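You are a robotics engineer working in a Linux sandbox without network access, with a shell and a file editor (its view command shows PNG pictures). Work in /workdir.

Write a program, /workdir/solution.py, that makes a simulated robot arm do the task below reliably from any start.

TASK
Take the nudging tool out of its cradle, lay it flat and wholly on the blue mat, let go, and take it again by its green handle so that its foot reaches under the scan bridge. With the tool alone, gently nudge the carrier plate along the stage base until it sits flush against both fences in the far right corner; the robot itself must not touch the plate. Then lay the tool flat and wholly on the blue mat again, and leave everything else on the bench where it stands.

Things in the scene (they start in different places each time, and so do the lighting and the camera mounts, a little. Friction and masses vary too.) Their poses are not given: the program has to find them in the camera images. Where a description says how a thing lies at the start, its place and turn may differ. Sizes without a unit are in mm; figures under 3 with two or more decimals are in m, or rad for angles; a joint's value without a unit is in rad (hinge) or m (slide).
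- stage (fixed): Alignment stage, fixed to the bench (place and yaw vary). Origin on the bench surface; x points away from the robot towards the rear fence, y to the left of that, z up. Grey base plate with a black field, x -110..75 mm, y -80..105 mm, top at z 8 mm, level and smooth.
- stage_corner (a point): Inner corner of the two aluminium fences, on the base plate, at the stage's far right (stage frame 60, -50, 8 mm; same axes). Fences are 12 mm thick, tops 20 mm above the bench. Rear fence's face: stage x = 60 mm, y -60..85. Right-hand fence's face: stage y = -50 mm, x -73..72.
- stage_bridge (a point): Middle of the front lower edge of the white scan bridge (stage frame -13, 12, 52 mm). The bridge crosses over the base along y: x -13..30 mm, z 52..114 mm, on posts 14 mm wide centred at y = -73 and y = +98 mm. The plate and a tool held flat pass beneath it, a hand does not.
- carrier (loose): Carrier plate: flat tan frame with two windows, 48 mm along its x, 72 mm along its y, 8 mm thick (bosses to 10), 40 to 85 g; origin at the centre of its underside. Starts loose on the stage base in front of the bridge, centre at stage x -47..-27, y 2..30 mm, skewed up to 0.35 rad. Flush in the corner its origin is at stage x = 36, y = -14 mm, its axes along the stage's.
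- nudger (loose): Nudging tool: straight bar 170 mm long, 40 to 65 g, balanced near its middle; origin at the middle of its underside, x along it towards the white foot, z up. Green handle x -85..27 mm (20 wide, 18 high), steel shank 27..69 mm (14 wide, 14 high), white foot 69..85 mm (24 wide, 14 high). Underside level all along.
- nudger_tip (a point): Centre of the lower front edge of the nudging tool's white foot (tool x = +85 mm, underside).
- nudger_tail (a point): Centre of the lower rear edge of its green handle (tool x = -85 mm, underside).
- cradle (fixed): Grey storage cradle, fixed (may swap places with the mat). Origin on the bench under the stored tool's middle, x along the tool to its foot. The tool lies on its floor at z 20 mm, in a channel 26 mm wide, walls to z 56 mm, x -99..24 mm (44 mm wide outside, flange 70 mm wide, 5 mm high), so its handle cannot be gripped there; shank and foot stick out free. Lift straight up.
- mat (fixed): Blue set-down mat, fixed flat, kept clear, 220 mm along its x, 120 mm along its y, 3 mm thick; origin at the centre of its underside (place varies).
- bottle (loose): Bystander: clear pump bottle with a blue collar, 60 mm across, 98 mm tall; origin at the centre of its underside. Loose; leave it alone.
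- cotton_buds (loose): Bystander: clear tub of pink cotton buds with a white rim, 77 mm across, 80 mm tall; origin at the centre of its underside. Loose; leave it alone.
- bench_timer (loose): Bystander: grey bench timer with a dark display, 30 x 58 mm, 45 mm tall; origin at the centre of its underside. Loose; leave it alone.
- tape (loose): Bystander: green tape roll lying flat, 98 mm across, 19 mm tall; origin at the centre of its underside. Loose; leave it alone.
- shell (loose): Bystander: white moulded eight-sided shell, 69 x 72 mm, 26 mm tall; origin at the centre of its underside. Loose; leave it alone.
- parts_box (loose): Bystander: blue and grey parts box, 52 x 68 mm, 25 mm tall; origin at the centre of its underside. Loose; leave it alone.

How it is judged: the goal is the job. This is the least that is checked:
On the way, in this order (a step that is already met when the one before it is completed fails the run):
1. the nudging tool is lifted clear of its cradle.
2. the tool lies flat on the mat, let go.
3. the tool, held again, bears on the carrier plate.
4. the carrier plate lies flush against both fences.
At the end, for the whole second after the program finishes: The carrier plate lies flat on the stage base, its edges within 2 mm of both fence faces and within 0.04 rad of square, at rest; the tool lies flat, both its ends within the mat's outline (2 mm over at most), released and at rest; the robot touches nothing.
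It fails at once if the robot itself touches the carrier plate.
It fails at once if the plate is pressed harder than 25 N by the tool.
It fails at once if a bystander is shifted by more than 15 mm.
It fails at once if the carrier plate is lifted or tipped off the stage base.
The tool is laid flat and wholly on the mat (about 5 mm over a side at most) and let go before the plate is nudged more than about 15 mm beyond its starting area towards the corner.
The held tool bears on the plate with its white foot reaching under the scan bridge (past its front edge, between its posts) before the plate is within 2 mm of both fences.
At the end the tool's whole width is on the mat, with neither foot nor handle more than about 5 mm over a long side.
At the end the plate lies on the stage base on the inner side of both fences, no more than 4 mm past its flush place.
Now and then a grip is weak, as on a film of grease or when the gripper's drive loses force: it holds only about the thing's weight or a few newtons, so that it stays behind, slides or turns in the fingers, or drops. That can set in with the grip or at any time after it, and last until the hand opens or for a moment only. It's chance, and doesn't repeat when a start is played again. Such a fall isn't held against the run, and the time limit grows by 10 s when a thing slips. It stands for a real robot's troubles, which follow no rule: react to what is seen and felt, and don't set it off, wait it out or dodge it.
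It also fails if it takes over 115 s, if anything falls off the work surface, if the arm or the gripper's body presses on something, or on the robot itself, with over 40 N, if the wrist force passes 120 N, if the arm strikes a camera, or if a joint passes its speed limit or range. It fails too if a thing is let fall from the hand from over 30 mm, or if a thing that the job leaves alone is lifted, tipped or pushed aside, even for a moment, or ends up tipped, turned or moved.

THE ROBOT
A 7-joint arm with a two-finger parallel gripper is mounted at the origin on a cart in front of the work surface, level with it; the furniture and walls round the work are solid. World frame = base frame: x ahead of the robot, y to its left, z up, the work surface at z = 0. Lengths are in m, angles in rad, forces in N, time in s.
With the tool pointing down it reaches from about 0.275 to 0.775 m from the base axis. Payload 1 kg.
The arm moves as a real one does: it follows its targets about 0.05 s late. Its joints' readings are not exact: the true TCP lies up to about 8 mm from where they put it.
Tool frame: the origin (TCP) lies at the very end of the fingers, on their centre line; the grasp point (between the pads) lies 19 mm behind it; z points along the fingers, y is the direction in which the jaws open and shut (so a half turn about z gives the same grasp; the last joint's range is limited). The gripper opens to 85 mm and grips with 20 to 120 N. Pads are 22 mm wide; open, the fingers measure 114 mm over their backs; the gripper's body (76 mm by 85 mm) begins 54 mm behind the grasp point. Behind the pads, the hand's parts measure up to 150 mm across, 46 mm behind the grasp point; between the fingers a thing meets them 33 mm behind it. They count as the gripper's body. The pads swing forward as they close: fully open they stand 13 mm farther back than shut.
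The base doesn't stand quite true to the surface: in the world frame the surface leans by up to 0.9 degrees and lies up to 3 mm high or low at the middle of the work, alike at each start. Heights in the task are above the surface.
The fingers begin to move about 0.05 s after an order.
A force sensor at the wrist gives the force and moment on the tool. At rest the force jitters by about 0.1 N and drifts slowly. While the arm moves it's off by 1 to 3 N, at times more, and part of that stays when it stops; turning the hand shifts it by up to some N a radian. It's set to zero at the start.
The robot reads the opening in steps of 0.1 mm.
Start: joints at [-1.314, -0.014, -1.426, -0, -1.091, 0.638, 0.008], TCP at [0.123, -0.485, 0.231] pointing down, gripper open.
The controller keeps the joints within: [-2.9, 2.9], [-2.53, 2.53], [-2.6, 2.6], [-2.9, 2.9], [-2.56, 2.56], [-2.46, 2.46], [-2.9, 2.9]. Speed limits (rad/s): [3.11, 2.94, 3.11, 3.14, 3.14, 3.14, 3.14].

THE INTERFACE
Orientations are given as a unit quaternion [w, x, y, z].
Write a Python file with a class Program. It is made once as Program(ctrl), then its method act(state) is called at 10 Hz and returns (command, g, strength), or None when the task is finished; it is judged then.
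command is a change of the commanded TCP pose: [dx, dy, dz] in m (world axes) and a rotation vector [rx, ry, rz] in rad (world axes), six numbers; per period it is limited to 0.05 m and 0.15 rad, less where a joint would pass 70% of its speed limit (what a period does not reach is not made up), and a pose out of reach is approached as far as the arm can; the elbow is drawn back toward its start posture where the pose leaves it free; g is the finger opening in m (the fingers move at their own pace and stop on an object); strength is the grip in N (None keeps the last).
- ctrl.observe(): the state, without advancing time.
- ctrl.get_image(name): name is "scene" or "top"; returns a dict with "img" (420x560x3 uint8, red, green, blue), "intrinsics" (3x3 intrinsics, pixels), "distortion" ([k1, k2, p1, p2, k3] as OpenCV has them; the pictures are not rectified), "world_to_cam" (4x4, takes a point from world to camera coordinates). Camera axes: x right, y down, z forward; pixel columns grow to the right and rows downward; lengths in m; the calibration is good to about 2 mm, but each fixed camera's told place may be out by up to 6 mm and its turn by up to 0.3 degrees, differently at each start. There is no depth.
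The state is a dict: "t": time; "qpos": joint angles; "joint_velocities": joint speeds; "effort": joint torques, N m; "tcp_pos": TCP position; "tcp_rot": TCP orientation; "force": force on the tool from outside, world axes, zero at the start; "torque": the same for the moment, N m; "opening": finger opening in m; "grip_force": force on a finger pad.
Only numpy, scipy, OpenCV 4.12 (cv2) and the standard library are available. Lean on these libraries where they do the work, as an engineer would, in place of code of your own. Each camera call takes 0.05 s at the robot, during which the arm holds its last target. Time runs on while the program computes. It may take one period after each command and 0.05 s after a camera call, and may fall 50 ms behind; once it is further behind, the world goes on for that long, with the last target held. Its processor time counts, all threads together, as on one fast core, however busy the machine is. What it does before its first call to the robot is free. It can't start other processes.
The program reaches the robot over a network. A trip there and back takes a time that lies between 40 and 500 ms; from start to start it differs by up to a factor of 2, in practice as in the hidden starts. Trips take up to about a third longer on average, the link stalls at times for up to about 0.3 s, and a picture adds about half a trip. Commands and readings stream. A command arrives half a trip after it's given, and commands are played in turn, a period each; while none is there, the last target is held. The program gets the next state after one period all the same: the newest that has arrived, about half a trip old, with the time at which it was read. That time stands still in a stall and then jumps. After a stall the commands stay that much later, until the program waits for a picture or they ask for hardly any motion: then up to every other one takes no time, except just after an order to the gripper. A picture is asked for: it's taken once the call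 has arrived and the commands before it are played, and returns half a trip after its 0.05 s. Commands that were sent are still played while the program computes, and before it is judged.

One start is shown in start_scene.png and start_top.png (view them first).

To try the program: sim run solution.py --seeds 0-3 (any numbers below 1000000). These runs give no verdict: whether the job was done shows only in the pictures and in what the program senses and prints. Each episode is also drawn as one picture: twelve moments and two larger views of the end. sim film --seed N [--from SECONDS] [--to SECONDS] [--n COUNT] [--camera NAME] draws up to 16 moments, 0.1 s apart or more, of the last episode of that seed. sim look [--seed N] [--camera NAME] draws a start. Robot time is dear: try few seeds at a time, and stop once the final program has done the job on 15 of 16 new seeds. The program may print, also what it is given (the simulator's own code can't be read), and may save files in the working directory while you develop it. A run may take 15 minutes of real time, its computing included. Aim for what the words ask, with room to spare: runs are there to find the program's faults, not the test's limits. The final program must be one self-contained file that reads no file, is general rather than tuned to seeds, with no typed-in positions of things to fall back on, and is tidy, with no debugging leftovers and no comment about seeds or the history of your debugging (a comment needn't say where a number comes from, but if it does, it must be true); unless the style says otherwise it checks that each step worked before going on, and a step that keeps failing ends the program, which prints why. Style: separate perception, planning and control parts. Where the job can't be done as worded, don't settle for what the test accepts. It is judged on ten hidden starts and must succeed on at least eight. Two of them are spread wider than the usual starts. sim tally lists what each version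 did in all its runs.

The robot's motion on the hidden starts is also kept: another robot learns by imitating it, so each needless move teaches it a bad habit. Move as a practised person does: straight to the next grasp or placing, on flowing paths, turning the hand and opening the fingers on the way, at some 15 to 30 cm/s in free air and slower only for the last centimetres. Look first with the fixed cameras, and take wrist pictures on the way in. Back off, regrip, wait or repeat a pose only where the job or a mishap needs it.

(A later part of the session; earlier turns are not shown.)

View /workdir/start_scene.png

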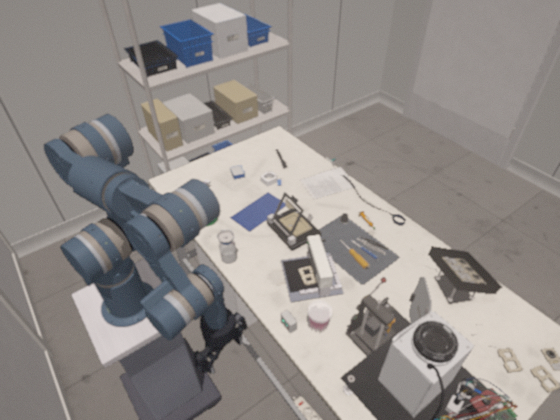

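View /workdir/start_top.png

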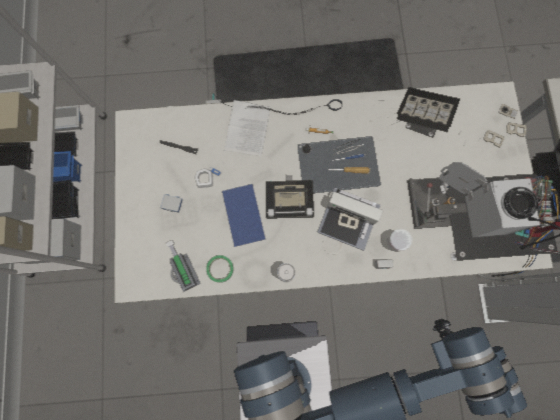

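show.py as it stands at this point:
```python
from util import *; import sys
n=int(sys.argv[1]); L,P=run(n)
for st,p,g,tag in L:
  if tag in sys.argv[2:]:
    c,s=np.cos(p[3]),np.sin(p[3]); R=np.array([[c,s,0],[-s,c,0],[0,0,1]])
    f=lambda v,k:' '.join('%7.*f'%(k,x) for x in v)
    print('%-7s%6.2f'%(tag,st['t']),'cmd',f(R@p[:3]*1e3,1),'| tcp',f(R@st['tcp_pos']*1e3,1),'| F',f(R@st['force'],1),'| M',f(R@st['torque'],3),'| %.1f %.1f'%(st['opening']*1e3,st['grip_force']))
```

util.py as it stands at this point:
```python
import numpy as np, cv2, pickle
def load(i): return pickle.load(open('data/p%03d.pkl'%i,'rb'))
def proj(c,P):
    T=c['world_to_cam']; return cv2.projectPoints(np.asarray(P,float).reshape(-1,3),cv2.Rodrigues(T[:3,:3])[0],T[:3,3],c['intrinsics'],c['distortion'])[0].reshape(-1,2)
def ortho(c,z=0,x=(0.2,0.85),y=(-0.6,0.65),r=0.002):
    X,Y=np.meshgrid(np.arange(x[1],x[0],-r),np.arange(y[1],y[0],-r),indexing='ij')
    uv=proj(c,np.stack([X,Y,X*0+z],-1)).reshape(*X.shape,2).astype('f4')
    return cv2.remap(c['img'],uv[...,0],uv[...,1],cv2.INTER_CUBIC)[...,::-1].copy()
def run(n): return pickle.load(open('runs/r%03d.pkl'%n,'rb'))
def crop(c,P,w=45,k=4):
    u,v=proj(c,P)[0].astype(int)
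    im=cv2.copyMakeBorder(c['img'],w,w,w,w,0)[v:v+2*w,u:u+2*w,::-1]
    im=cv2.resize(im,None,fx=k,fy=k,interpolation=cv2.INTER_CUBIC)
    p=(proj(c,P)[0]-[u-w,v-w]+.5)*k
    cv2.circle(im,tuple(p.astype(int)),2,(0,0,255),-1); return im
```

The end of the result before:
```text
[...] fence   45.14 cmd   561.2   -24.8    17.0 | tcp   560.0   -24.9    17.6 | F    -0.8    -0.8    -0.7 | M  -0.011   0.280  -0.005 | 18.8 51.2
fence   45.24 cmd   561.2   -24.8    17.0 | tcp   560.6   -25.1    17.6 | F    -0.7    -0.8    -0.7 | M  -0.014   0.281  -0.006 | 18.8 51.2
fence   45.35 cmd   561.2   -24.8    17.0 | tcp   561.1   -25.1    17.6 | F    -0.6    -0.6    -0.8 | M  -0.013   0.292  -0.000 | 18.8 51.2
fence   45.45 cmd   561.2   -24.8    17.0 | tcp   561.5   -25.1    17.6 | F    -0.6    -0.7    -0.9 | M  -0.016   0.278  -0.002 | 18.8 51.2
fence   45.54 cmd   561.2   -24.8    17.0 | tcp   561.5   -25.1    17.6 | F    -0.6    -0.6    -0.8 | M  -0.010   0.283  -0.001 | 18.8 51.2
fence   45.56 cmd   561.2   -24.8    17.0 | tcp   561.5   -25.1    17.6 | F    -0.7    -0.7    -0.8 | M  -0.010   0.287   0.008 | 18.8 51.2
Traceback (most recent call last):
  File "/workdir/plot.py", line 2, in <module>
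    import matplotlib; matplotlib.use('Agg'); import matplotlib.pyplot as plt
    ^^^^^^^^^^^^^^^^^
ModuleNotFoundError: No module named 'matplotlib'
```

```bash
cd /workdir; python3 show.py 2 down2 up | tail -28; python3 show.py 3 close centre lift| cut -c1-150; python3 show.py 3 down | tail -12;  python3 show.py 3 down2 | tail -12;python3 show.py 3 fence | tail -14; cat > pv.py <<'E'
from util import *; import sys
rows=[]
for n in sys.argv[1:]:
  L,P=run(int(n)); P=P[1:]
  for j in range(0,len(P),7):
   for k in (1,2):
    r=[crop(p[k],p[3]['tcp_pos']+[.02,0,0],43,3) for p in P[j:j+7]]; r+=[r[0]*0]*(7-len(r)); rows.append(np.hstack(r))
  print([p[0] for p in P])
cv2.imwrite('pics/z1.png',np.vstack(rows))
E
python3 pv.py 2 3
```

View /workdir/pics/z1.png

View /workdir/pics/film_28_0.png

```text
down2   25.78 cmd   428.3    10.3    23.4 | tcp   429.2    10.2    27.8 | F    -0.7    -0.3    -0.7 | M  -0.008   0.285  -0.002 | 18.8 51.2
down2   26.00 cmd   428.3    10.3    22.8 | tcp   429.9    10.0    26.9 | F    -0.6    -0.6    -0.5 | M  -0.004   0.276  -0.011 | 18.8 51.2
down2   26.10 cmd   428.3    10.3    22.2 | tcp   429.2    10.0    26.0 | F    -0.5    -0.6    -0.3 | M  -0.026   0.283  -0.005 | 18.8 51.2
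down2   26.22 cmd   428.3    10.3    21.6 | tcp   428.9    10.0    24.9 | F    -0.8    -0.5    -0.9 | M  -0.007   0.291  -0.003 | 18.8 51.2
down2   26.31 cmd   428.3    10.3    21.0 | tcp   428.7    10.0    24.1 | F    -0.6    -0.6    -1.0 | M  -0.013   0.284  -0.009 | 18.8 51.2
down2   26.41 cmd   428.3    10.3    20.4 | tcp   428.6     9.9    23.4 | F    -0.5    -0.7    -0.8 | M  -0.014   0.288   0.002 | 18.8 51.2
down2   26.51 cmd   428.3    10.3    19.8 | tcp   428.6    10.0    22.7 | F    -0.6    -0.5    -0.7 | M  -0.011   0.281  -0.001 | 18.8 51.2
down2   26.61 cmd   428.3    10.3    19.2 | tcp   428.5    10.0    22.1 | F    -0.7    -0.6    -0.5 | M  -0.015   0.282   0.007 | 18.8 51.2
down2   26.72 cmd   428.3    10.3    18.6 | tcp   428.6    10.0    21.5 | F    -0.7    -0.6    -0.8 | M  -0.013   0.299  -0.006 | 18.8 51.2
down2   26.81 cmd   428.3    10.3    18.0 | tcp   428.6    10.0    20.9 | F    -0.7    -0.8    -0.8 | M  -0.012   0.287   0.010 | 18.8 51.2
down2   26.89 cmd   428.3    10.3    17.4 | tcp   428.5    10.0    20.4 | F    -0.7    -0.4    -0.9 | M  -0.013   0.281  -0.004 | 18.8 51.2
down2   26.92 cmd   428.3    10.3    16.8 | tcp   428.5    10.0    20.3 | F    -0.7    -0.5    -0.8 | M  -0.017   0.291  -0.001 | 18.8 51.2
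down2   26.92 cmd   428.3    10.3    16.2 | tcp   428.5    10.0    20.3 | F    -0.7    -0.5    -0.8 | M  -0.017   0.291  -0.001 | 18.8 51.2
down2   27.22 cmd   428.3    10.3    15.6 | tcp   428.4    10.0    18.5 | F    -0.6    -0.5    -0.8 | M  -0.005   0.288  -0.002 | 18.8 51.2
down2   27.31 cmd   428.3    10.3    15.0 | tcp   428.5    10.0    18.3 | F    -0.5    -0.4    -1.0 | M  -0.017   0.281  -0.000 | 18.8 51.2
down2   27.41 cmd   428.3    10.3    14.4 | tcp   428.7    10.0    17.8 | F    -0.6    -0.6    -0.6 | M  -0.011   0.272   0.005 | 18.8 51.2
down2   27.50 cmd   428.3    10.3    13.8 | tcp   428.5    10.1    17.1 | F    -0.7    -0.3    -0.5 | M  -0.014   0.283   0.001 | 18.8 51.2
down2   27.61 cmd   428.3    10.3    13.2 | tcp   428.5    10.0    16.4 | F    -0.7    -0.4    -0.6 | M  -0.015   0.282   0.002 | 18.8 51.2
down2   27.71 cmd   428.3    10.3    12.6 | tcp   428.5    10.0    15.8 | F    -0.8    -0.5    -0.6 | M  -0.014   0.281  -0.000 | 18.8 51.2
down2   27.82 cmd   428.3    10.3    12.0 | tcp   428.7    10.1    15.3 | F    -0.9    -0.5     0.5 | M  -0.027   0.163   0.001 | 18.8 51.3
down2   27.91 cmd   428.3    10.3    12.0 | tcp   429.0    10.1    14.9 | F    -0.9    -0.6     1.4 | M  -0.030   0.038  -0.007 | 18.8 51.4
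down2   28.02 cmd   428.3    10.3    12.0 | tcp   429.2    10.1    14.5 | F    -1.6    -0.5     3.0 | M  -0.034  -0.104  -0.004 | 18.8 51.6
down2   28.12 cmd   428.3    10.3    12.0 | tcp   429.3    10.1    14.0 | F    -2.2    -0.6     4.6 | M  -0.046  -0.280  -0.004 | 18.8 51.8
down2   28.21 cmd   428.3    10.3    12.0 | tcp   429.5    10.2    13.5 | F    -2.8    -0.4     6.0 | M  -0.039  -0.428  -0.025 | 18.8 52.0
down2   28.29 cmd   428.3    10.3    12.0 | tcp   429.6    10.2    13.3 | F    -2.9    -0.5     6.8 | M  -0.041  -0.506  -0.012 | 18.8 52.1
down2   28.42 cmd   428.3    10.3    12.0 | tcp   429.6    10.1    13.3 | F    -3.1    -0.6     7.0 | M  -0.042  -0.495  -0.022 | 18.8 52.1
up      28.42 cmd   428.3    10.3    14.5 | tcp   429.6    10.1    13.3 | F    -3.1    -0.6     7.0 | M  -0.042  -0.495  -0.022 | 18.8 52.1
up      29.33 cmd   428.3    10.3    17.0 | tcp   429.6    10.2    13.3 | F    -2.9    -0.7     7.0 | M  -0.035  -0.495  -0.019 | 18.8 52.1
close    5.53 cmd   596.7    -4.8    22.0 | tcp   596.3    -4.2    43.6 | F     1.0     0.8     0.4 | M   0.021  -0.028   0.019 | 50.0 0.0
close    6.49 cmd   596.7    -4.8    22.0 | tcp   595.9    -5.1    21.4 | F     0.3     1.2    -0.1 | M   0.013  -0.013   0.023 | 50.0 0.0
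close    6.60 cmd   596.7    -4.8    22.0 | tcp   595.8    -5.1    21.4 | F     0.5     1.2     0.0 | M   0.016  -0.016   0.023 | 50.0 0.0
close    6.70 cmd   596.7    -4.8    22.0 | tcp   595.9    -5.1    21.4 | F     0.4     1.1     0.0 | M   0.020  -0.019   0.017 | 50.0 0.0
close    6.81 cmd   596.7    -4.8    22.0 | tcp   595.8    -5.1    21.4 | F     0.5     1.2    -0.2 | M   0.010  -0.017   0.025 | 41.7 0.0
close    6.91 cmd   596.7    -4.8    22.0 | tcp   595.8    -5.1    21.4 | F     0.2     1.1    -0.1 | M   0.009  -0.009   0.019 | 26.8 0.0
close    7.00 cmd   596.7    -4.8    22.0 | tcp   596.0    -8.2    21.6 | F    -0.5    -9.9     2.7 | M  -1.984   0.272   0.286 | 13.9 20.9
close    7.10 cmd   596.7    -4.8    22.0 | tcp   596.0    -8.6    21.5 | F     0.3    -4.0     3.1 | M  -0.881   0.081   0.115 | 13.8 19.7
close    7.21 cmd   596.7    -4.8    22.0 | tcp   596.0    -8.6    21.5 | F     0.2    -4.0     3.2 | M  -0.857   0.088   0.112 | 13.8 19.7
close    7.31 cmd   596.7    -4.8    22.0 | tcp   596.1    -8.6    21.6 | F    -0.4    -5.5     3.6 | M  -1.161   0.219   0.149 | 13.8 20.5
close    7.40 cmd   596.7    -4.8    22.0 | tcp   596.0    -8.6    21.5 | F    -0.3    -5.6     3.4 | M  -1.146   0.194   0.150 | 13.8 20.5
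close    7.51 cmd   596.7    -4.8    22.0 | tcp   596.1    -8.5    21.5 | F    -1.2    -5.5     3.7 | M  -1.139   0.344   0.144 | 13.8 20.6
close    7.62 cmd   596.7    -4.8    22.0 | tcp   596.1    -8.6    21.5 | F    -1.3    -5.3     3.6 | M  -1.127   0.356   0.144 | 13.8 20.6
close    7.69 cmd   596.7    -4.8    22.0 | tcp   596.0    -8.6    21.5 | F    -1.3    -5.5     3.6 | M  -1.134   0.358   0.148 | 13.8 20.6
close    7.82 cmd   596.7    -4.8    22.0 | tcp   596.1    -8.6    21.5 | F    -1.2    -5.5     3.8 | M  -1.128   0.356   0.143 | 13.8 20.6
centre   7.92 cmd   596.7    -5.1    22.0 | tcp   596.1    -8.5    21.5 | F    -2.1    -5.3     3.8 | M  -1.117   0.502   0.147 | 13.8 20.7
centre   8.92 cmd   596.7    -5.3    22.0 | tcp   596.1    -8.6    21.5 | F    -2.0    -5.2     3.8 | M  -1.107   0.505   0.151 | 13.8 20.7
centre   9.01 cmd   596.7    -5.6    22.0 | tcp   596.1    -8.6    21.5 | F    -2.1    -5.3     3.9 | M  -1.103   0.499   0.146 | 13.8 20.7
centre   9.10 cmd   596.7    -5.8    22.0 | tcp   596.1    -8.6    21.5 | F    -2.1    -5.2     3.9 | M  -1.101   0.508   0.152 | 13.8 20.7
centre   9.19 cmd   596.7    -6.1    22.0 | tcp   596.1    -8.6    21.5 | F    -2.0    -5.3     4.3 | M  -1.110   0.523   0.152 | 13.8 20.8
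centre   9.27 cmd   596.7    -6.4    22.0 | tcp   596.1    -8.6    21.5 | F    -1.8    -5.3     4.4 | M  -1.119   0.505   0.156 | 13.8 20.8
centre   9.40 cmd   596.7    -6.6    22.0 | tcp   596.1    -8.5    21.5 | F    -1.8    -5.1     4.5 | M  -1.082   0.484   0.144 | 13.8 20.7
centre   9.47 cmd   596.7    -6.8    22.0 | tcp   596.1    -8.6    21.5 | F    -1.8    -4.0     4.4 | M  -0.897   0.475   0.131 | 13.8 20.2
centre   9.57 cmd   596.7    -7.0    22.0 | tcp   596.1    -8.7    21.5 | F    -1.7    -3.2     4.8 | M  -0.762   0.474   0.113 | 13.8 20.1
centre   9.71 cmd   596.7    -7.2    22.0 | tcp   596.2    -8.6    21.6 | F    -1.3    -3.3     2.0 | M  -0.756   0.357   0.120 | 13.8 19.7
centre   9.81 cmd   596.7    -7.3    22.0 | tcp   596.3    -8.6    21.7 | F    -1.0    -3.8     0.1 | M  -0.820   0.259   0.127 | 13.8 19.8
centre   9.89 cmd   596.7    -7.6    22.0 | tcp   596.4    -8.5    21.7 | F    -0.6    -4.4    -0.9 | M  -0.948   0.203   0.127 | 13.8 19.8
lift    10.00 cmd   596.7    -7.6    24.7 | tcp   596.4    -8.6    21.8 | F    -0.6    -3.7    -1.2 | M  -0.830   0.194   0.122 | 13.8 19.7
lift    10.11 cmd   596.7    -7.6    32.6 | tcp   596.4    -8.5    22.0 | F    -0.6    -3.7    -1.1 | M  -0.851   0.172   0.127 | 13.8 19.7
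lift    10.20 cmd   596.7    -7.6    42.1 | tcp   596.5    -8.6    22.1 | F    -0.5    -4.0    -1.2 | M  -0.879   0.175   0.119 | 13.8 19.7
lift    10.32 cmd   596.7    -7.6    51.5 | tcp   596.5    -8.7    22.2 | F     0.2    -5.2    -2.5 | M  -1.110  -0.003   0.162 | 12.9 53.5
lift    10.39 cmd   596.7    -7.6    61.0 | tcp   596.5    -8.7    22.6 | F     0.3    -3.6    -2.0 | M  -0.811  -0.032   0.113 | 12.9 53.3
lift    10.49 cmd   596.7    -7.6    70.5 | tcp   596.7    -8.7    26.6 | F     1.1    -6.2    -3.5 | M  -1.212  -0.114   0.161 | 12.9 53.3
lift    10.61 cmd   596.7    -7.6    79.9 | tcp   597.1    -8.7    37.6 | F     0.9    -7.5    -3.5 | M  -1.463  -0.052   0.191 | 12.9 53.5
lift    10.71 cmd   596.7    -7.6    89.4 | tcp   597.8    -8.8    48.0 | F     0.3    -5.8    -1.7 | M  -1.188  -0.079   0.165 | 12.9 53.4
lift    10.82 cmd   596.7    -7.6    97.3 | tcp   598.1    -8.7    58.6 | F    -0.1     0.5    -0.8 | M  -0.123  -0.054   0.038 | 12.9 53.1
lift    10.91 cmd   596.7    -7.6   100.0 | tcp   597.6    -7.6    67.5 | F     0.8     1.5    -0.1 | M   0.036  -0.032   0.018 | 12.9 53.1
down    15.82 cmd   600.7   284.1    13.8 | tcp   601.6   284.1    18.3 | F     0.4     1.2    -0.7 | M   0.011  -0.036   0.022 | 12.9 53.1
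down    15.89 cmd   600.7   284.1    13.2 | tcp   601.8   284.1    18.3 | F     0.3     1.1    -0.7 | M   0.025  -0.022   0.020 | 12.9 53.1
down    15.97 cmd   600.7   284.1    12.6 | tcp   601.9   284.2    18.0 | F     0.3     1.0    -0.3 | M   0.016  -0.035   0.011 | 12.9 53.1
down    16.11 cmd   600.7   284.1    12.0 | tcp   601.5   284.0    16.4 | F    -0.0     0.7    -0.7 | M   0.019  -0.045   0.018 | 12.9 53.1
down    16.21 cmd   600.7   284.1    11.4 | tcp   600.9   283.7    15.1 | F     0.2     1.1    -0.7 | M   0.019  -0.035   0.023 | 12.9 53.1
down    16.32 cmd   600.7   284.1    10.8 | tcp   600.6   283.6    14.0 | F     0.6     1.2    -0.4 | M   0.022  -0.034   0.026 | 12.9 53.1
down    16.41 cmd   600.7   284.1    10.8 | tcp   600.6   283.6    13.7 | F     0.0     0.9     4.7 | M   0.056   0.032   0.017 | 12.9 56.2
down    16.49 cmd   600.7   284.1    10.8 | tcp   600.6   283.6    13.6 | F    -0.8     0.7     6.9 | M   0.025   0.194   0.022 | 12.9 57.5
down    16.61 cmd   600.7   284.1    10.8 | tcp   600.7   283.6    13.5 | F    -1.6     0.3    11.6 | M  -0.036   0.374   0.018 | 12.9 60.3
down    16.72 cmd   600.7   284.1    10.8 | tcp   600.6   283.7    13.4 | F    -2.4     0.1    15.7 | M  -0.099   0.529   0.019 | 12.9 62.6
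down    16.81 cmd   600.7   284.1    10.8 | tcp   600.6   283.6    13.4 | F    -2.6     0.1    16.0 | M  -0.117   0.570   0.024 | 12.9 62.8
down    16.93 cmd   600.7   284.1    10.8 | tcp   600.7   283.6    13.4 | F    -2.8    -0.1    16.0 | M  -0.138   0.614   0.026 | 12.9 62.9
down2   30.02 cmd   396.0  -118.6    14.4 | tcp   396.1  -119.0    17.6 | F     0.0     0.9    -0.3 | M  -0.005   0.262   0.002 | 18.9 48.8
down2   30.11 cmd   396.0  -118.6    13.8 | tcp   396.1  -118.9    17.1 | F    -0.2     0.7    -0.1 | M  -0.001   0.270   0.018 | 18.9 48.8
down2   30.23 cmd   396.0  -118.6    13.2 | tcp   396.2  -118.8    16.3 | F    -0.2     0.9    -0.2 | M  -0.008   0.263   0.020 | 18.9 48.8
down2   30.32 cmd   396.0  -118.6    12.6 | tcp   396.2  -118.8    15.8 | F    -0.0     0.9    -0.3 | M   0.012   0.274   0.017 | 18.9 48.8
down2   30.43 cmd   396.0  -118.6    12.0 | tcp   396.1  -118.8    15.1 | F     0.1     0.9     0.0 | M  -0.003   0.232   0.022 | 18.9 48.8
down2   30.52 cmd   396.0  -118.6    11.4 | tcp   396.4  -118.9    14.8 | F    -0.4     0.9     1.1 | M   0.007   0.099   0.026 | 18.9 48.9
down2   30.62 cmd   396.0  -118.6    11.4 | tcp   396.6  -118.9    14.3 | F    -0.6     0.9     2.5 | M  -0.001  -0.031   0.038 | 18.9 49.0
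down2   30.73 cmd   396.0  -118.6    11.4 | tcp   396.7  -119.0    13.8 | F    -1.2     1.1     3.7 | M  -0.003  -0.203   0.028 | 18.9 49.2
down2   30.82 cmd   396.0  -118.6    11.4 | tcp   396.9  -119.1    13.4 | F    -1.5     0.9     5.1 | M  -0.005  -0.358   0.027 | 18.9 49.3
down2   30.93 cmd   396.0  -118.6    11.4 | tcp   397.0  -119.1    12.8 | F    -1.7     0.9     6.6 | M  -0.007  -0.546   0.022 | 18.9 49.5
down2   31.02 cmd   396.0  -118.6    11.4 | tcp   397.1  -119.1    12.7 | F    -2.2     0.9     7.1 | M  -0.020  -0.582   0.028 | 18.9 49.6
down2   31.12 cmd   396.0  -118.6    11.4 | tcp   397.1  -119.1    12.6 | F    -2.2     1.0     7.2 | M  -0.025  -0.573   0.032 | 18.9 49.6
fence   43.91 cmd   504.9  -153.7    16.4 | tcp   502.8  -154.0    17.0 | F    -0.2     0.5    -0.1 | M   0.005   0.279   0.011 | 18.9 48.8
fence   44.00 cmd   505.4  -153.7    16.4 | tcp   503.2  -154.0    17.0 | F    -0.4     0.6    -0.0 | M  -0.001   0.281   0.008 | 18.9 48.8
fence   44.12 cmd   505.9  -153.7    16.4 | tcp   503.9  -154.0    17.0 | F    -0.2     0.7    -0.1 | M   0.006   0.278   0.008 | 18.9 48.8
fence   44.20 cmd   506.4  -153.7    16.4 | tcp   504.3  -154.0    17.0 | F    -0.1     0.7    -0.0 | M  -0.002   0.285   0.010 | 18.9 48.8
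fence   44.32 cmd   506.9  -153.7    16.4 | tcp   504.8  -153.9    17.0 | F    -0.5     0.8    -0.3 | M   0.009   0.315   0.027 | 18.9 48.8
fence   44.41 cmd   507.4  -153.7    16.4 | tcp   505.1  -153.9    16.9 | F    -1.2     0.8    -0.1 | M   0.001   0.408   0.038 | 18.9 48.8
fence   44.50 cmd   507.9  -153.7    16.4 | tcp   505.3  -153.8    16.8 | F    -1.7     1.0    -0.1 | M   0.033   0.521   0.059 | 18.9 48.9
fence   44.62 cmd   508.4  -153.7    16.4 | tcp   505.6  -153.7    16.6 | F    -2.6     1.0     0.0 | M   0.065   0.698   0.083 | 18.9 48.9
fence   44.71 cmd   508.4  -153.7    16.4 | tcp   505.9  -153.6    16.5 | F    -3.9     1.1    -0.1 | M   0.076   0.892   0.125 | 18.9 49.0
fence   44.81 cmd   508.4  -153.7    16.4 | tcp   506.0  -153.6    16.4 | F    -6.8     0.8     2.9 | M   0.017   1.259   0.125 | 18.9 50.6
fence   44.91 cmd   508.4  -153.7    16.4 | tcp   506.1  -153.5    16.3 | F    -8.7     0.3     4.3 | M  -0.070   1.552   0.096 | 18.9 51.6
fence   45.01 cmd   508.4  -153.7    16.4 | tcp   506.1  -153.5    16.2 | F   -11.4     0.1     7.1 | M  -0.097   1.811   0.103 | 18.9 53.1
fence   45.12 cmd   508.4  -153.7    16.4 | tcp   506.1  -153.6    16.2 | F   -12.1     0.2     7.9 | M  -0.087   1.971   0.102 | 18.9 53.8
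fence   45.18 cmd   508.4  -153.7    16.4 | tcp   506.2  -153.5    16.2 | F   -12.1     0.2     7.8 | M  -0.079   1.968   0.105 | 18.9 53.8
['pre', 'closed', 'lifted', 'overmat', 'released', 'pre2', 'stage', 'touch', 'up', 'push0', 'push1', 'push2', 'fence']
['pre', 'closed', 'lifted', 'overmat', 'released', 'pre2', 'stage', 'touch', 'up', 'push0', 'push1', 'push2', 'fence']
```

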